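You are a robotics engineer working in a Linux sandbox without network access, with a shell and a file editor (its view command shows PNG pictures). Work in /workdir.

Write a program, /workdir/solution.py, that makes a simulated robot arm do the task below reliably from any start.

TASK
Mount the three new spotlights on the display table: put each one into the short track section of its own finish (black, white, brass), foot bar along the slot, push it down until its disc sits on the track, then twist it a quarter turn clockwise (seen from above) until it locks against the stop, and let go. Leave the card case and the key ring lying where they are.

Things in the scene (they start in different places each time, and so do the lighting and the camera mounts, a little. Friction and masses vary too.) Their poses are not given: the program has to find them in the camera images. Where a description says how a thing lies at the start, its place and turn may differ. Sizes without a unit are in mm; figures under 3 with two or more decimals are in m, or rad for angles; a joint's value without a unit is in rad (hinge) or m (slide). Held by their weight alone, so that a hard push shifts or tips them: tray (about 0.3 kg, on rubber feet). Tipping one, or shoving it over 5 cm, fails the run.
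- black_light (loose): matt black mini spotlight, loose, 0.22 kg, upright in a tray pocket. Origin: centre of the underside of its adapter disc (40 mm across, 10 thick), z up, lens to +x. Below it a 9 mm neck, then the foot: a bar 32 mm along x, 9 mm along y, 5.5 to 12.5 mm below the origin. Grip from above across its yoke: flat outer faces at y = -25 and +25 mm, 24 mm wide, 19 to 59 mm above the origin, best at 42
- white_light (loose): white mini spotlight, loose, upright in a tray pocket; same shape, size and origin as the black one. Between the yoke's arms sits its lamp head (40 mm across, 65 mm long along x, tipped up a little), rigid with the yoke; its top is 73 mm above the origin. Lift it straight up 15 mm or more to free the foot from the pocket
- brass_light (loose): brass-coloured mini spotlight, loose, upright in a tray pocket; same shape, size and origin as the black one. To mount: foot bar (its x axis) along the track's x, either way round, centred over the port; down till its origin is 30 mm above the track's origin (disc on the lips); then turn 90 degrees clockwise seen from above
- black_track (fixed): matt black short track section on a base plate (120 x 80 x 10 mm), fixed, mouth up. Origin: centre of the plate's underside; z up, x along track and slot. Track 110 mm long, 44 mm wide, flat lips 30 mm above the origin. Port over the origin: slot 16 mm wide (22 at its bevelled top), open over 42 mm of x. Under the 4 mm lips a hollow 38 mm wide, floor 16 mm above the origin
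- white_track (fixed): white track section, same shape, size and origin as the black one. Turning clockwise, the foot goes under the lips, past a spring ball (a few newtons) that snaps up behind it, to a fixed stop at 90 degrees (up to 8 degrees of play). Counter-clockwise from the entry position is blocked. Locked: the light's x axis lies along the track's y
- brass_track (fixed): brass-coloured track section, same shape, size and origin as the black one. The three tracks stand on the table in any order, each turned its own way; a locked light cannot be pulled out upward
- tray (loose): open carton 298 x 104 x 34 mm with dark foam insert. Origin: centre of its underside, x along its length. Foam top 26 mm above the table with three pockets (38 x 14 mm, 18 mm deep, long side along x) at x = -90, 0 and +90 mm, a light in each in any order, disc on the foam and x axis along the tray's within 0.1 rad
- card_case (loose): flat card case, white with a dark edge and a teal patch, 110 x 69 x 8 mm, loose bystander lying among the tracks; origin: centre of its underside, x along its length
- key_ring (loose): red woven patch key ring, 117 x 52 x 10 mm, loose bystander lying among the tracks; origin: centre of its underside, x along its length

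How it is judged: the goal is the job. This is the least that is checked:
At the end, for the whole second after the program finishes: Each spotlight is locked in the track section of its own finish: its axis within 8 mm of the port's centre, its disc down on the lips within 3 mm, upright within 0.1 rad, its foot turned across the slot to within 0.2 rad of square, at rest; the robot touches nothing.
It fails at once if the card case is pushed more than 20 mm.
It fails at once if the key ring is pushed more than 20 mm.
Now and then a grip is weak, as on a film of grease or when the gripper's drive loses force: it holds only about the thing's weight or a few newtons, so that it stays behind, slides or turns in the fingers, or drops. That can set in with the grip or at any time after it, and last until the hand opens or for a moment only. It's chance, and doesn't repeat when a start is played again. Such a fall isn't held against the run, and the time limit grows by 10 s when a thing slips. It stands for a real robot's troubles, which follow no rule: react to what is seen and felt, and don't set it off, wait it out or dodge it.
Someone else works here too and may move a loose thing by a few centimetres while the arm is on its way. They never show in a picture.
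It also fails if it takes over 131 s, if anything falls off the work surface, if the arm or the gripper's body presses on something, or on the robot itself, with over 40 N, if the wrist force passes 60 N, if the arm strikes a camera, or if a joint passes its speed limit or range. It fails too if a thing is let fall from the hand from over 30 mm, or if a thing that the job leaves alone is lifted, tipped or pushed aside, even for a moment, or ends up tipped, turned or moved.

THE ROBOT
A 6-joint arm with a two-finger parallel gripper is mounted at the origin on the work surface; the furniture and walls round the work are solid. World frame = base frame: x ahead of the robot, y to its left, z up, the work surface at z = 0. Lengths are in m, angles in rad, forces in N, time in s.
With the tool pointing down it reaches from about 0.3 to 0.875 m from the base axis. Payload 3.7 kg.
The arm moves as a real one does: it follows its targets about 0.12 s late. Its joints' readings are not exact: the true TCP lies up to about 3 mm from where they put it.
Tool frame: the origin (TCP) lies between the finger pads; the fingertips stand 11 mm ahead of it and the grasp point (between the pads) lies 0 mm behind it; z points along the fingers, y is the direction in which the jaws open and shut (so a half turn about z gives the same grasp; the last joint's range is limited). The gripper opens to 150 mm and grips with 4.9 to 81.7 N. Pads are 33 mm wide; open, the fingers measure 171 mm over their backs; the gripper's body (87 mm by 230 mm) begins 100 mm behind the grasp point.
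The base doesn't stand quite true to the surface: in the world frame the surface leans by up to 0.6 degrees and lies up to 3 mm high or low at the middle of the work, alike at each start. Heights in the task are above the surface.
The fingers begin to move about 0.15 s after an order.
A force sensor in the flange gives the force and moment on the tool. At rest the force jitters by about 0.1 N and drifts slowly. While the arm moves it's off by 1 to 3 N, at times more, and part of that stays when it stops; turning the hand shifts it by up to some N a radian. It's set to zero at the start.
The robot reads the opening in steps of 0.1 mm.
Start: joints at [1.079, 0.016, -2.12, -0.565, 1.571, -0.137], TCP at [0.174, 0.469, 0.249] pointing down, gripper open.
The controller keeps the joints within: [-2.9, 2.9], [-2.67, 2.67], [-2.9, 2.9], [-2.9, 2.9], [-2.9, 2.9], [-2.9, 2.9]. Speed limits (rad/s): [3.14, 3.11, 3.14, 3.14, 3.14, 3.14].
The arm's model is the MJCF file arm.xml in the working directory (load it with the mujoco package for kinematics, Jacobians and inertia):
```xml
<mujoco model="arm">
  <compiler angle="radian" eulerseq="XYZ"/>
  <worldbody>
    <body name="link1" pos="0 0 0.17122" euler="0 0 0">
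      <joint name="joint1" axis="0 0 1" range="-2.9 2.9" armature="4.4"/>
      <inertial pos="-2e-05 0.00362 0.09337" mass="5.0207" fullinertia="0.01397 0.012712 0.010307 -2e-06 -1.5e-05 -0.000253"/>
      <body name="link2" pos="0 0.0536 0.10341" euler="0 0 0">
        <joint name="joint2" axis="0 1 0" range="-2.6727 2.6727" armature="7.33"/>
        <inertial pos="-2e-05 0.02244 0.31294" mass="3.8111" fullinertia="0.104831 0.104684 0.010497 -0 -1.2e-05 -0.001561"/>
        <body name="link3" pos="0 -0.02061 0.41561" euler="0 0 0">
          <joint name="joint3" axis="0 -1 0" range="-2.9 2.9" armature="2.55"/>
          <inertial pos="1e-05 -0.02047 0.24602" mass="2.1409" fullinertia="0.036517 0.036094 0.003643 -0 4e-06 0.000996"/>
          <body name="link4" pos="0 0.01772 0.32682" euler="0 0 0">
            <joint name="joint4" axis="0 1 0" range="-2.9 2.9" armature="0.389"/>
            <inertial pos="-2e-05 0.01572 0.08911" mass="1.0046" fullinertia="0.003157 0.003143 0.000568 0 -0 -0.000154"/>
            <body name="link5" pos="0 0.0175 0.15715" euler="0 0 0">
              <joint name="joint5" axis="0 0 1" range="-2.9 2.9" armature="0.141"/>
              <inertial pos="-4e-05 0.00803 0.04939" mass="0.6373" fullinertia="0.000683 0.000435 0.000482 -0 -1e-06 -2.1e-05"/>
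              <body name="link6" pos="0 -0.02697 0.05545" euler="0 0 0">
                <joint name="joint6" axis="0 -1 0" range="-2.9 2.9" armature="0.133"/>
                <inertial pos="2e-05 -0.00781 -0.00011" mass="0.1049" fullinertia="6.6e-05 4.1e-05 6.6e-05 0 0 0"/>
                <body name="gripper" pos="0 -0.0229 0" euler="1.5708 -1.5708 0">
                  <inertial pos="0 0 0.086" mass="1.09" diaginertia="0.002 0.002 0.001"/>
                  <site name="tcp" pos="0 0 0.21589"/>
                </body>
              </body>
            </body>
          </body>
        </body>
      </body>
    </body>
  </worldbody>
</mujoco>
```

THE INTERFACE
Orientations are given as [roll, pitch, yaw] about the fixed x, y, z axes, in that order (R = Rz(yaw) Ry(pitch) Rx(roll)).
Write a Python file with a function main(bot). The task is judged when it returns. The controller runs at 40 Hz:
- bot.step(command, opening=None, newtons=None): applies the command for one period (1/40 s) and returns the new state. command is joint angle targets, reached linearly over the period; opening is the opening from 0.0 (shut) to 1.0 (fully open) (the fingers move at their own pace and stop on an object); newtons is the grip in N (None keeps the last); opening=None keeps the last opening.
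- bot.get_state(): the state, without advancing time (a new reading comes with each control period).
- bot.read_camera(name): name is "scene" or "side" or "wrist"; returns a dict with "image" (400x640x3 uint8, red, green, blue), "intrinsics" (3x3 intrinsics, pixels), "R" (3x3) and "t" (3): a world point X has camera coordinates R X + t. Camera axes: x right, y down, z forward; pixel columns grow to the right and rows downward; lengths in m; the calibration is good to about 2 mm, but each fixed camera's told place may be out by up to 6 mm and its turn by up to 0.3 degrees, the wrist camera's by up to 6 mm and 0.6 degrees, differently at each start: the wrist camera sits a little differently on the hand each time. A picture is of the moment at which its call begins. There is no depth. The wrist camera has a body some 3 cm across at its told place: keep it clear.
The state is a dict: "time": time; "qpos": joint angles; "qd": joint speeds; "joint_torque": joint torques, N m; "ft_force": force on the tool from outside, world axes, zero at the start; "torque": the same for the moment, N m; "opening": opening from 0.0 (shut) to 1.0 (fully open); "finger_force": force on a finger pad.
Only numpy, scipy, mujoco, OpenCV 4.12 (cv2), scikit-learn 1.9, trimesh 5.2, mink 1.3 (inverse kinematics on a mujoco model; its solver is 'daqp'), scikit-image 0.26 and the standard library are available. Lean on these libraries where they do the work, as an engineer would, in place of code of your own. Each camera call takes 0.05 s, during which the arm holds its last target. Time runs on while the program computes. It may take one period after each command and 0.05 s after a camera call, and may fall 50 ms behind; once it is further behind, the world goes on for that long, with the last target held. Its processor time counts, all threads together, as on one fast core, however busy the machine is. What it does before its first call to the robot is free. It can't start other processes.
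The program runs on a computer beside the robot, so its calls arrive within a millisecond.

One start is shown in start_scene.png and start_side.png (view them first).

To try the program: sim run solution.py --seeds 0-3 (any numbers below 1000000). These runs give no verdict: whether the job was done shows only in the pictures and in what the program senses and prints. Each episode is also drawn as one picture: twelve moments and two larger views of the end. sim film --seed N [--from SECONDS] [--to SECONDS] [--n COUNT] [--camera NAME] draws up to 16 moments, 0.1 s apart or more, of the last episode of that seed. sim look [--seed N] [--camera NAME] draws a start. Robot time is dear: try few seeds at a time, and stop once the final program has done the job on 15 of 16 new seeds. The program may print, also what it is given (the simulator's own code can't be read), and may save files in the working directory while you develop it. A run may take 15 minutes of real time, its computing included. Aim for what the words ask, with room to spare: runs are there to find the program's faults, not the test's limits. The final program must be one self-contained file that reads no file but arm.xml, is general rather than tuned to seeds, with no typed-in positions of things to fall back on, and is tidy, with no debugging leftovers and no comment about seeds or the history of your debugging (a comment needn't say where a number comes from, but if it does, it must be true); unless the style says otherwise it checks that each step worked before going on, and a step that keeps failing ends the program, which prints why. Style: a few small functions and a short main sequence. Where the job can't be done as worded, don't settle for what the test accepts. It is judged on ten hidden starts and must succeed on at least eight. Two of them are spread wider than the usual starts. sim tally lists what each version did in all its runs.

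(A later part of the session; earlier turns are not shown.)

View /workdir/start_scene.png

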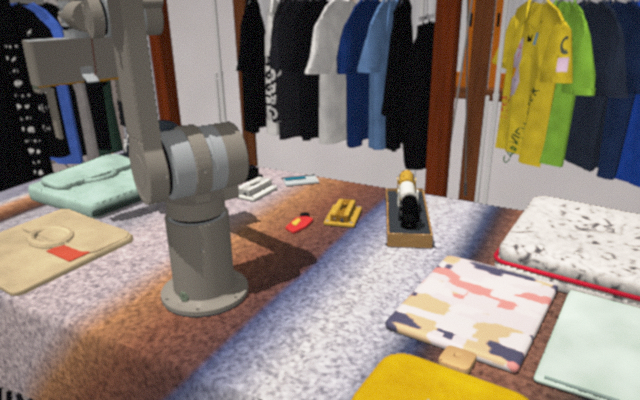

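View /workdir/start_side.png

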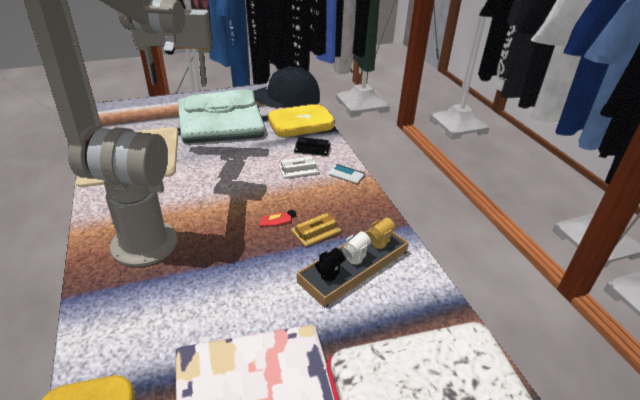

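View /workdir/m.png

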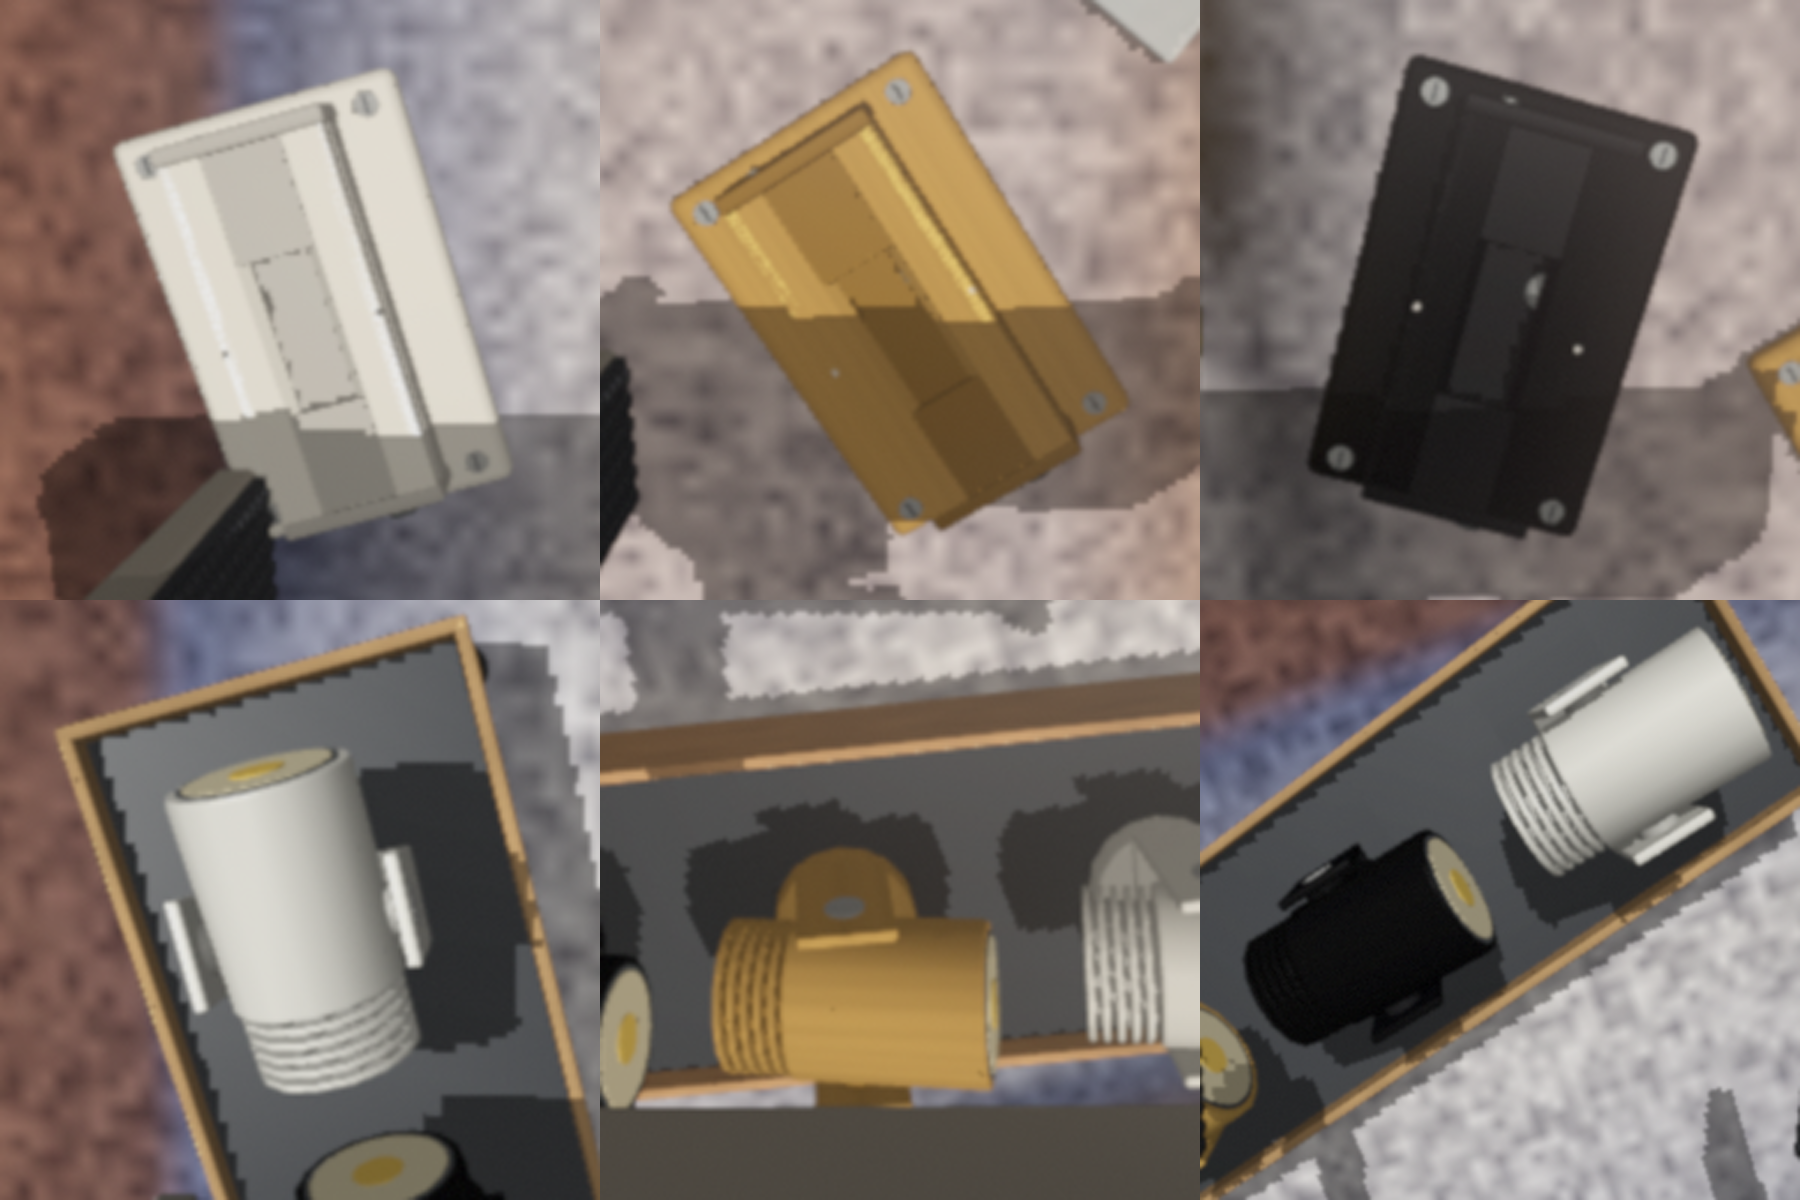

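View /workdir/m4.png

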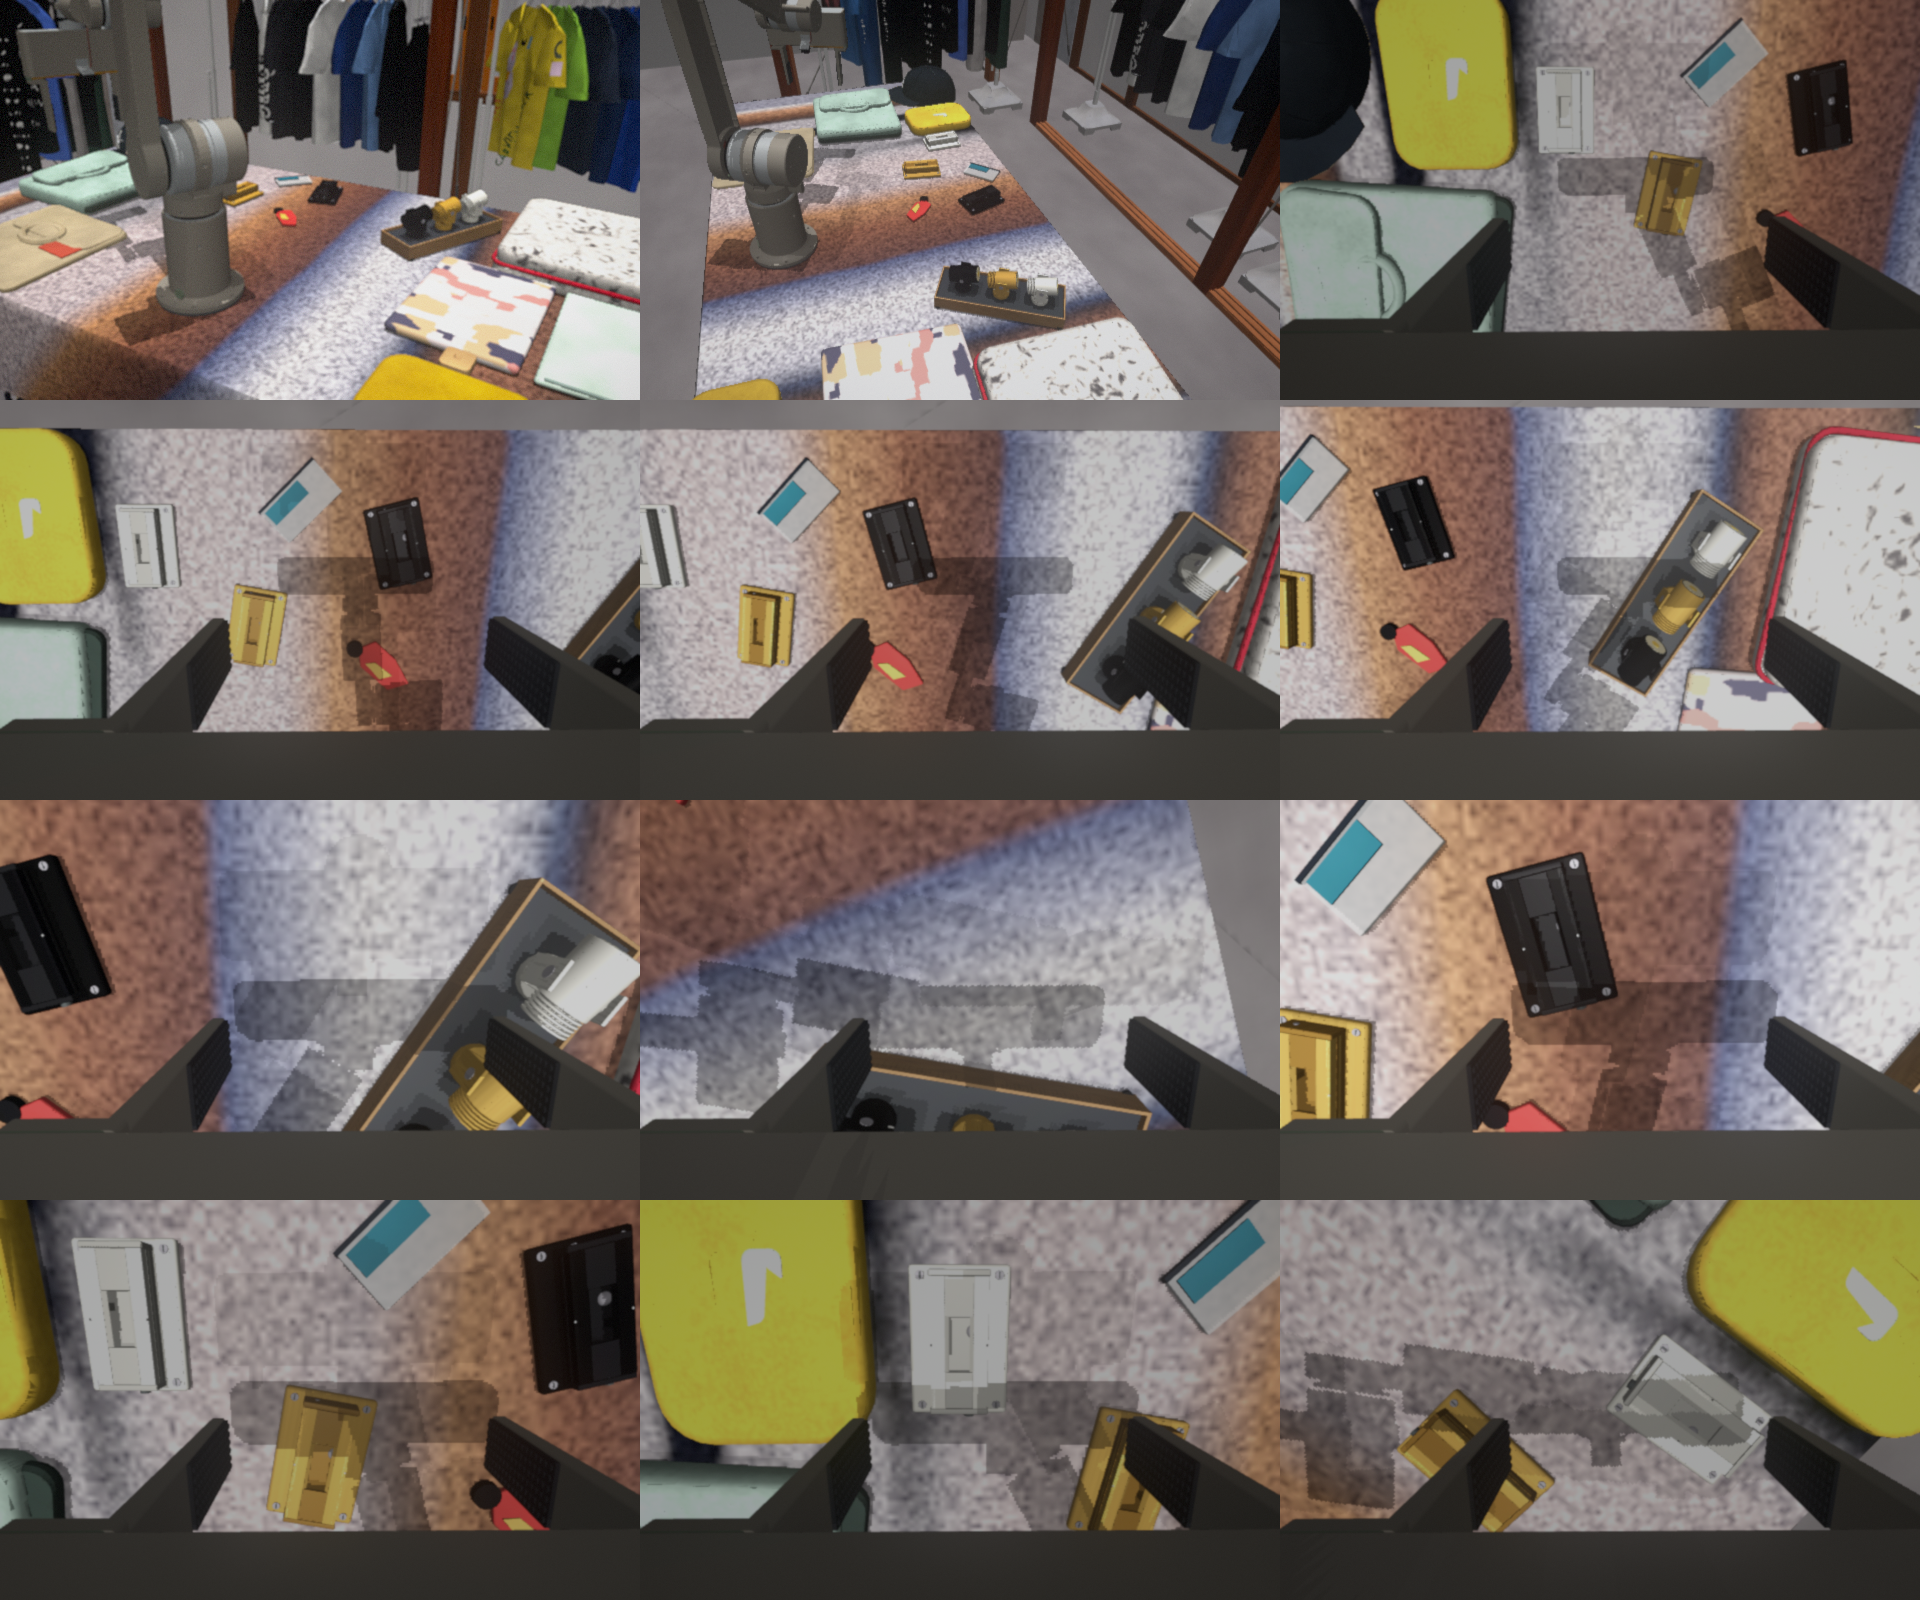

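```bash
cd /workdir; cat > dev/cal.py <<'E'
import numpy as np, cv2, pickle, time, itertools
from scipy.optimize import least_squares
from scipy.spatial.transform import Rotation as Rot
np.set_printoptions(precision=2,suppress=True,linewidth=150)
cv2.setNumThreads(1)
def hit(c,uv,x):
    K=c['intrinsics']; n=(uv-K[:2,2])/K[0,0]*(1+x[9]); n=n*(1+x[10]*(n**2).sum(1,keepdims=True))
    d=np.c_[n,np.ones(len(n))]@Rot.from_rotvec(x[3:6]).as_matrix().T@c['R']
    C=c['R'].T@(x[:3]-c['t']); N=np.array([-x[7],-x[8],1]); k=x[6]-x[7]*.55
    return C+d*((k-N@C)/(d@N))[:,None]
for s in (1,2,3,4):
    D=[c for c,_ in pickle.load(open(f'data/a{s}.pkl','rb'))[2:]]
    t=time.process_time()
    sift=cv2.SIFT_create(900,contrastThreshold=.015); mask=np.zeros((400,640),np.uint8); mask[:215]=1; mask[:320,245:470]=1
    F=[]
    for c in D:
        k,d=sift.detectAndCompute(cv2.cvtColor(c['image'],cv2.COLOR_RGB2GRAY),mask); F.append((np.array([p.pt for p in k])-.25,d))
    P=[]; z=np.zeros(11)
    for i,j in itertools.combinations(range(len(D)),2):
        m=[(a.queryIdx,a.trainIdx) for a,b in cv2.BFMatcher().knnMatch(F[i][1],F[j][1],2) if a.distance<.75*b.distance]
        if len(m)<10: continue
        m=np.array(m); a,b=F[i][0][m[:,0]],F[j][0][m[:,1]]
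        ok=np.linalg.norm(hit(D[i],a,z)-hit(D[j],b,z),axis=1)<.03
        if ok.sum()>=10: P.append((i,j,a[ok][:80],b[ok][:80]))
    print([(i,j,len(a)) for i,j,a,b in P],time.process_time()-t)
    for free in (0,1):
        sig=np.r_[[.004]*3,[.007]*3,.003,.01,.01,[.02 if free else 1e-5]*2]
        f=lambda x:np.r_[np.concatenate([(hit(D[i],a,x*sig)-hit(D[j],b,x*sig))[:,:2].ravel() for i,j,a,b in P])*1e3,x*.5]
        x=z
        for fs in (3,.5): r=least_squares(f,x,loss='cauchy',f_scale=fs); x=r.x
        print(s,x*sig*1e3,np.median(abs(r.fun)),D[0]['intrinsics'][0],time.process_time()-t)
E
OMP_NUM_THREADS=1 python dev/cal.py
```

```text
[(0, 1, 80), (0, 2, 69), (0, 3, 28), (0, 6, 19), (0, 7, 80), (0, 8, 80), (0, 9, 33), (1, 2, 80), (1, 3, 65), (1, 4, 33), (1, 5, 48), (1, 6, 75), (1, 7, 80), (1, 8, 55), (1, 9, 22), (2, 3, 80), (2, 4, 59), (2, 5, 45), (2, 6, 80), (2, 7, 48), (2, 8, 31), (2, 9, 15), (3, 4, 66), (3, 5, 35), (3, 6, 45), (3, 7, 15), (4, 5, 61), (4, 6, 80), (5, 6, 37), (6, 7, 42), (6, 8, 27), (7, 8, 80), (7, 9, 45), (8, 9, 44)] 0.9514364900000001
1 [ 3.3  -0.45 -2.89  2.94  2.94 -2.24  0.54  0.79  3.52  0.    0.  ] 0.1700859214928685 [379.09   0.   321.61] 1.2642092600000001
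1 [ 3.29 -0.7  -1.68  2.58  2.98 -2.23 -0.01  1.21  3.52  1.54  0.5 ] 0.14839282298928502 [379.09   0.   321.61] 1.6844079390000002
[(0, 1, 80), (0, 2, 65), (0, 3, 15), (0, 6, 21), (0, 7, 80), (0, 8, 80), (0, 9, 80), (1, 2, 80), (1, 3, 49), (1, 4, 14), (1, 5, 16), (1, 6, 57), (1, 7, 80), (1, 8, 59), (1, 9, 32), (2, 3, 80), (2, 4, 39), (2, 5, 41), (2, 6, 72), (2, 7, 51), (2, 8, 28), (2, 9, 16), (3, 4, 80), (3, 5, 36), (3, 6, 50), (4, 5, 57), (4, 6, 34), (5, 6, 10), (6, 7, 46), (6, 8, 22), (7, 8, 80), (7, 9, 80), (8, 9, 80)] 1.0031537400000001
2 [ -1.18  -2.22  -5.53   0.03  -2.01 -10.99   0.92   2.26   3.65   0.     0.  ] 0.17153460096475115 [379.09   0.   321.61] 1.40948091
2 [ -1.27  -2.58  -3.88  -0.27  -1.78 -10.96  -0.08   2.32   3.58   1.35   0.99] 0.15330438812144465 [379.09   0.   321.61] 1.7537610600000004
[(0, 1, 71), (0, 2, 31), (0, 6, 18), (0, 7, 53), (0, 8, 67), (0, 9, 58), (1, 2, 60), (1, 3, 25), (1, 5, 23), (1, 6, 35), (1, 7, 51), (1, 8, 23), (1, 9, 12), (2, 3, 73), (2, 4, 21), (2, 5, 18), (2, 6, 37), (2, 7, 25), (2, 8, 14), (3, 4, 58), (3, 5, 21), (3, 6, 37), (4, 5, 24), (4, 6, 22), (6, 7, 20), (6, 8, 12), (7, 8, 69), (7, 9, 31), (8, 9, 67)] 1.0112888300000002
3 [-1.44  1.87 -0.43  3.31  5.88 -4.19  0.24  1.79  3.98  0.    0.  ] 0.1659242022261087 [379.09   0.   321.61] 1.28897137
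3 [-1.47  1.7   0.28  2.95  5.94 -4.15  0.17  2.05  3.83  1.4   0.8 ] 0.140960654273381 [379.09   0.   321.61] 1.5633473099999997
[(0, 1, 80), (0, 2, 54), (0, 3, 26), (0, 6, 28), (0, 7, 74), (0, 8, 54), (0, 9, 61), (1, 2, 80), (1, 3, 57), (1, 4, 28), (1, 5, 30), (1, 6, 53), (1, 7, 78), (1, 8, 33), (1, 9, 14), (2, 3, 80), (2, 4, 41), (2, 5, 15), (2, 6, 80), (2, 7, 48), (2, 8, 20), (2, 9, 11), (3, 4, 54), (3, 5, 31), (3, 6, 60), (3, 7, 10), (4, 5, 80), (4, 6, 80), (5, 6, 56), (6, 7, 43), (6, 8, 41), (7, 8, 80), (7, 9, 15), (8, 9, 64)] 1.053870699
4 [-0.61  4.36 -6.48  3.4   1.98  0.25 -0.42  1.73  3.51  0.    0.  ] 0.16616215978682014 [379.09   0.   321.61] 1.3904321289999997
4 [-0.62  3.83 -4.26  3.05  2.03  0.27 -1.93  1.74  3.45  1.69  0.65] 0.13506695414633452 [379.09   0.   321.61] 1.7556630489999998
```

```bash
cd /workdir; cat > dev/vis.py <<'E'
import itertools

import cv2
import mujoco
import numpy as np
from scipy.optimize import least_squares
from scipy.spatial import ConvexHull
from scipy.spatial.transform import Rotation as Rot

cv2.setNumThreads(1)
MM = 1e-3
RNG = np.random.default_rng(0)


# ---------------------------------------------------------------- poses and shapes

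def pose(x=0.0, y=0.0, z=0.0, roll=0.0, pitch=0.0, yaw=0.0):
    T = np.eye(4)
    T[:3, :3] = Rot.from_euler("xyz", [roll, pitch, yaw]).as_matrix()
    T[:3, 3] = x, y, z
    return T


def apply(T, points):
    return np.asarray(points) @ T[:3, :3].T + T[:3, 3]


def yaw_of(T):
    return np.arctan2(T[1, 0], T[0, 0])


def box(xs, ys, zs):
    """Corners of a box given by its extents in mm."""
    return np.array(list(itertools.product(xs, ys, zs))) * MM


def cylinder(radius, zs, T=np.eye(4)):
    """Corners of a prism round the z axis of T; sizes in mm."""
    angles = np.linspace(0, 2 * np.pi, 24, endpoint=False)
    return apply(T, np.array([(radius * np.cos(a), radius * np.sin(a), z) for a in angles for z in zs]) * MM)


class Shape:
    """A thing as convex solids, plus flat convex markings that hide nothing."""

    def __init__(self, solids, markings, spacing):
        self.parts = solids + markings
        self.faces = [np.unique(ConvexHull(s).equations.round(6), axis=0) for s in solids]
        self.spacing = spacing

    def outline(self, T, view):
        """Points and tangents, in the thing's frame, of the part outlines that the view can see."""
        points, tangents = [], []
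        for part in self.parts:
            ring = part[cv2.convexHull(view.project(apply(T, part)), returnPoints=False)[:, 0]]
            sides = np.roll(ring, -1, axis=0) - ring
            lengths = np.linalg.norm(sides, axis=1)
            starts = np.cumsum(lengths) - lengths
            along = np.arange(self.spacing / 2, lengths.sum(), self.spacing)
            side = np.searchsorted(starts, along) - 1
            tangents.append(sides[side] / lengths[side, None])
            points.append(ring[side] + tangents[-1] * (along - starts[side])[:, None])
        points, tangents = np.vstack(points), np.vstack(tangents)
        seen = view.sees(apply(T, points))
        rays = apply(np.linalg.inv(T), view.T[:3, 3]) - points
        for faces in self.faces:
            slope = rays @ faces[:, :3].T + 1e-12
            crossing = -(points @ faces[:, :3].T + faces[:, 3] + 0.3 * MM) / slope
            seen &= np.where(slope < 0, crossing, 0).max(1) > np.where(slope > 0, crossing, 1).min(1)
        return points[seen], tangents[seen]


# ---------------------------------------------------------------- pictures

class View:
    """One wrist picture, with the camera's pose corrected by `mount`."""

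    def __init__(self, shot, mount, hand):
        self.image, self.K = shot["image"], shot["intrinsics"]
        self.told = np.linalg.inv(np.vstack([np.c_[shot["R"], shot["t"]], [0, 0, 0, 1]]))
        self.hand = hand
        tone = cv2.GaussianBlur(np.log(self.image.astype(np.float32) + 12), (0, 0), 0.7)
        self.slopes = [cv2.Sobel(tone, -1, dx, 1 - dx, scale=1 / 8) for dx in (1, 0)]
        self.remount(mount)

    def remount(self, mount):
        self.T = self.told @ mount
        self.clear = np.zeros(self.image.shape[:2], np.uint8)
        self.clear[2:-2, 2:-2] = 1
        for part in self.hand:
            cv2.fillConvexPoly(self.clear, cv2.convexHull(self.project(part)).astype(np.int32), 0)

    def project(self, points):
        local = (points - self.T[:3, 3]) @ (self.T[:3, :3] @ self.K.T)
        return (local[..., :2] / np.maximum(local[..., 2:], 0.01)).astype(np.float32)

    def sees(self, points):
        return sample(self.clear, self.project(points)) > 0

    def colours(self, points):
        return sample(self.image, self.project(points)).astype(np.float32)


def sample(image, pixels):
    values = cv2.remap(image, pixels.reshape(len(pixels), -1, 2), None, cv2.INTER_LINEAR)
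    return values.reshape(pixels.shape[:-1] + image.shape[2:])


def hand_parts(tcp, gap):
    """Boxes round the gripper's body and fingers, to mask them in a picture."""
    half = gap / 2 / MM
    parts = [box((-47, 47), (-120, 120), (-135, -98))]
    for side in (-1, 1):
        parts.append(box((-19, 19), (side * (half - 0.5), side * (half + 14)), (-100, 13)))
        parts.append(box((-32, 32), (side * (half - 0.5), side * 120), (-100, -80)))
    return [apply(tcp, part) for part in parts]


def calibrate(views):
    """The camera's mounting error and the table's pose, from cloth features matched across views."""
    def on_table(view, pixels, mount, table):
        T = np.linalg.inv(table) @ view.told @ mount
        rays = np.c_[pixels, np.ones(len(pixels))] @ (T[:3, :3] @ np.linalg.inv(view.K)).T
        return T[:2, 3] - rays[:, :2] * T[2, 3] / rays[:, 2:]

    def gaps(pair, mount=np.eye(4), table=np.eye(4)):
        return (on_table(*pair[0], mount, table) - on_table(*pair[1], mount, table)) / MM

    def unpack(x):
        return pose(*x[:3] * 4 * MM, *x[3:6] * 0.007), pose(0, 0, x[6] * 5 * MM, *x[7:] * 0.007)

    def residuals(x):
        mount, table = unpack(x)
        return np.concatenate([gaps(pair, mount, table).ravel() for pair in pairs] + [0.2 * x])

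    sift, found, pairs = cv2.SIFT_create(700, contrastThreshold=0.015, enable_precise_upscale=True), [], []
    for view in views:
        keys, descriptors = sift.detectAndCompute(cv2.cvtColor(view.image, cv2.COLOR_RGB2GRAY), view.clear)
        found.append((view, np.array([k.pt for k in keys]), descriptors))
    for (a, at_a, of_a), (b, at_b, of_b) in itertools.combinations(found, 2):
        matches = [m for m, other in cv2.BFMatcher().knnMatch(of_a, of_b, 2) if m.distance < 0.75 * other.distance]
        in_a, in_b = at_a[[m.queryIdx for m in matches]], at_b[[m.trainIdx for m in matches]]
        near = np.flatnonzero(np.linalg.norm(gaps([(a, in_a), (b, in_b)]), axis=1) < 30)
        if len(near) >= 10:
            near = RNG.permutation(near)[:80]
            pairs.append([(a, in_a[near]), (b, in_b[near])])
    x = np.zeros(9)
    for scale in (3.0, 0.5):
        x = least_squares(residuals, x, loss="cauchy", f_scale=scale, max_nfev=25).x
    if len(pairs) < len(views) or np.median(np.abs(residuals(x))) > 0.6:
        raise Failed("the wrist camera could not be calibrated")
    return unpack(x)


def edge_strength(view, points, tangents):
    """How clearly, from 0 to 1, the picture has an edge along each tangent at each world point."""
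    pixels = view.project(points)
    along = view.project(points + tangents * MM) - pixels
    along /= np.sqrt(along[..., :1] ** 2 + along[..., 1:] ** 2) + 1e-9
    gx, gy = (sample(slope, pixels) for slope in view.slopes)
    across = np.abs(gx * along[..., 1:] - gy * along[..., :1]) - np.abs(gx * along[..., :1] + gy * along[..., 1:])
    across = np.maximum(across @ np.full(3, 1 / 3, np.float32), 0)
    return across / (across + 0.06)


def fit(shape, T, views, spread, rounds=8, count=150):
    """Shift T till the shape's outline lies on the pictures' edges (cross-entropy search).

    `spread` is the doubt in x, y, z and about those axes, in the thing's frame. Returns pose and score."""
    spread, score = np.array(spread, float), 0.0
    cov = np.eye(6)
    for turn in range(rounds):
        if turn % 3 == 0:
            outlines = [(view, *shape.outline(T, view)) for view in views]
            outlines = [o for o in outlines if len(o[1]) >= 20]
            if not outlines:
                return T, 0.0
        draws = RNG.multivariate_normal(np.zeros(6), cov, count)
        draws[0] = 0
        tries = np.tile(np.eye(4), (count, 1, 1))
        tries[:, :3, 3] = draws[:, :3] * spread[:3]
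        tries[:, :3, :3] = Rot.from_rotvec(draws[:, 3:] * spread[3:]).as_matrix()
        tries = T @ tries
        turns, shifts = tries[:, :3, :3].transpose(0, 2, 1), tries[:, None, :3, 3]
        scores = np.hstack([edge_strength(v, p @ turns + shifts, t @ turns) for v, p, t in outlines]).mean(1)
        best = np.argsort(-scores)[:count // 10]
        offsets = draws[best] - draws[best[0]]
        cov = 0.15 * cov + 0.45 * offsets.T @ offsets / len(best)
        T, score = tries[best[0]], scores[best[0]]
    return T, score
E
cat > dev/h.py <<'E'
import pickle,sys,time
sys.path.insert(0,'/workdir/dev')
from vis import *
np.set_printoptions(precision=4,suppress=True,linewidth=150)
def load(s):
    V=[]
    for c,(p,R) in pickle.load(open(f'data/a{s}.pkl','rb'))[2:]:
        T=np.eye(4); T[:3,:3]=R; T[:3,3]=p
        V.append(View(c,np.eye(4),hand_parts(T,.15)))
    mount,table=calibrate(V)
    for v in V: v.remount(mount)
    return V,table
def draw(shape,T,v,w=200,k=3):
    c=v.project(apply(T,np.vstack(shape.parts).mean(0)[None]))[0]
    o=c-w/2
    im=cv2.warpAffine((255*(v.image[...,::-1]/255.)**.7).astype(np.uint8),np.float32([[k,0,-k*o[0]],[0,k,-k*o[1]]]),(int(w*k),int(w*k)),flags=cv2.INTER_CUBIC)
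    P=shape.outline(T,v)[0]
    if len(P):
      for p in (v.project(apply(T,P))-o)*k: cv2.circle(im,tuple(int(round(a)) for a in p),1,(0,0,255),-1)
    return im
def sheet(I,n,name='m.png'):
    I=list(I)+[I[0]*0]*(-len(I)%n)
    cv2.imwrite(name,np.vstack([np.hstack(I[i:i+n]) for i in range(0,len(I),n)]))
def back(v,uv,z):
    r=v.T[:3,:3]@np.linalg.inv(v.K)@np.r_[uv,1]; return v.T[:3,3]+r*(z-v.T[2,3])/r[2]
def ortho(v,T,z,w,h,res=.2):
    x,y=np.meshgrid(np.arange(-w,w,res),np.arange(h,-h,-res))
    im=v.colours(apply(T,np.dstack([x,y,x*0+z])*MM))[...,::-1]; im=(255*(im/255)**.7).astype(np.uint8).copy()
    for a in range(0,2*w,10):
        for b in range(0,2*h,10): cv2.circle(im,(int(a/res),int(b/res)),1,(0,0,255),-1)
    return im
E
cat > dev/t1.py <<'E'
from h import *
V,tb=load(1)
TR=Shape([box((-60,60),(-40,40),(0,10)),box((-55,55),(-22,22),(10,30))],[],3*MM)
TY=Shape([],[box((-149,149),(-52,52),(34,))],5*MM)
I=[]
for i,uv,yaw in((4,(235,170),.3),(7,(310,205),.55),(8,(331,178),-.27)):
    p=back(V[i],uv,.01); T,s=fit(TR,tb@pose(p[0],p[1],yaw=yaw),V,[.004,.004,0,0,0,.05],12); print(T[:3,3],s)
    I+=[ortho(V[i],T,z,70,50) for z in(10,30)]
p=back(V[3],(367,175),.034); T,s=fit(TY,tb@pose(p[0],p[1],yaw=-.27),V,[.006,.006,0,0,0,.03],12); print(T[:3,3],s)
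I+=[ortho(V[i],T@pose(.09),34,70,60,.2)[:500] for i in (3,4)]
sheet(I,2)
E
python dev/t1.py
```

View /workdir/m.png

```text
[ 0.5447 -0.1603  0.0396] 0.43938422
[0.4946 0.2257 0.0409] 0.5178311
[0.5395 0.3616 0.0414] 0.49490464
[ 0.4908 -0.3196  0.039 ] 0.5969987
```

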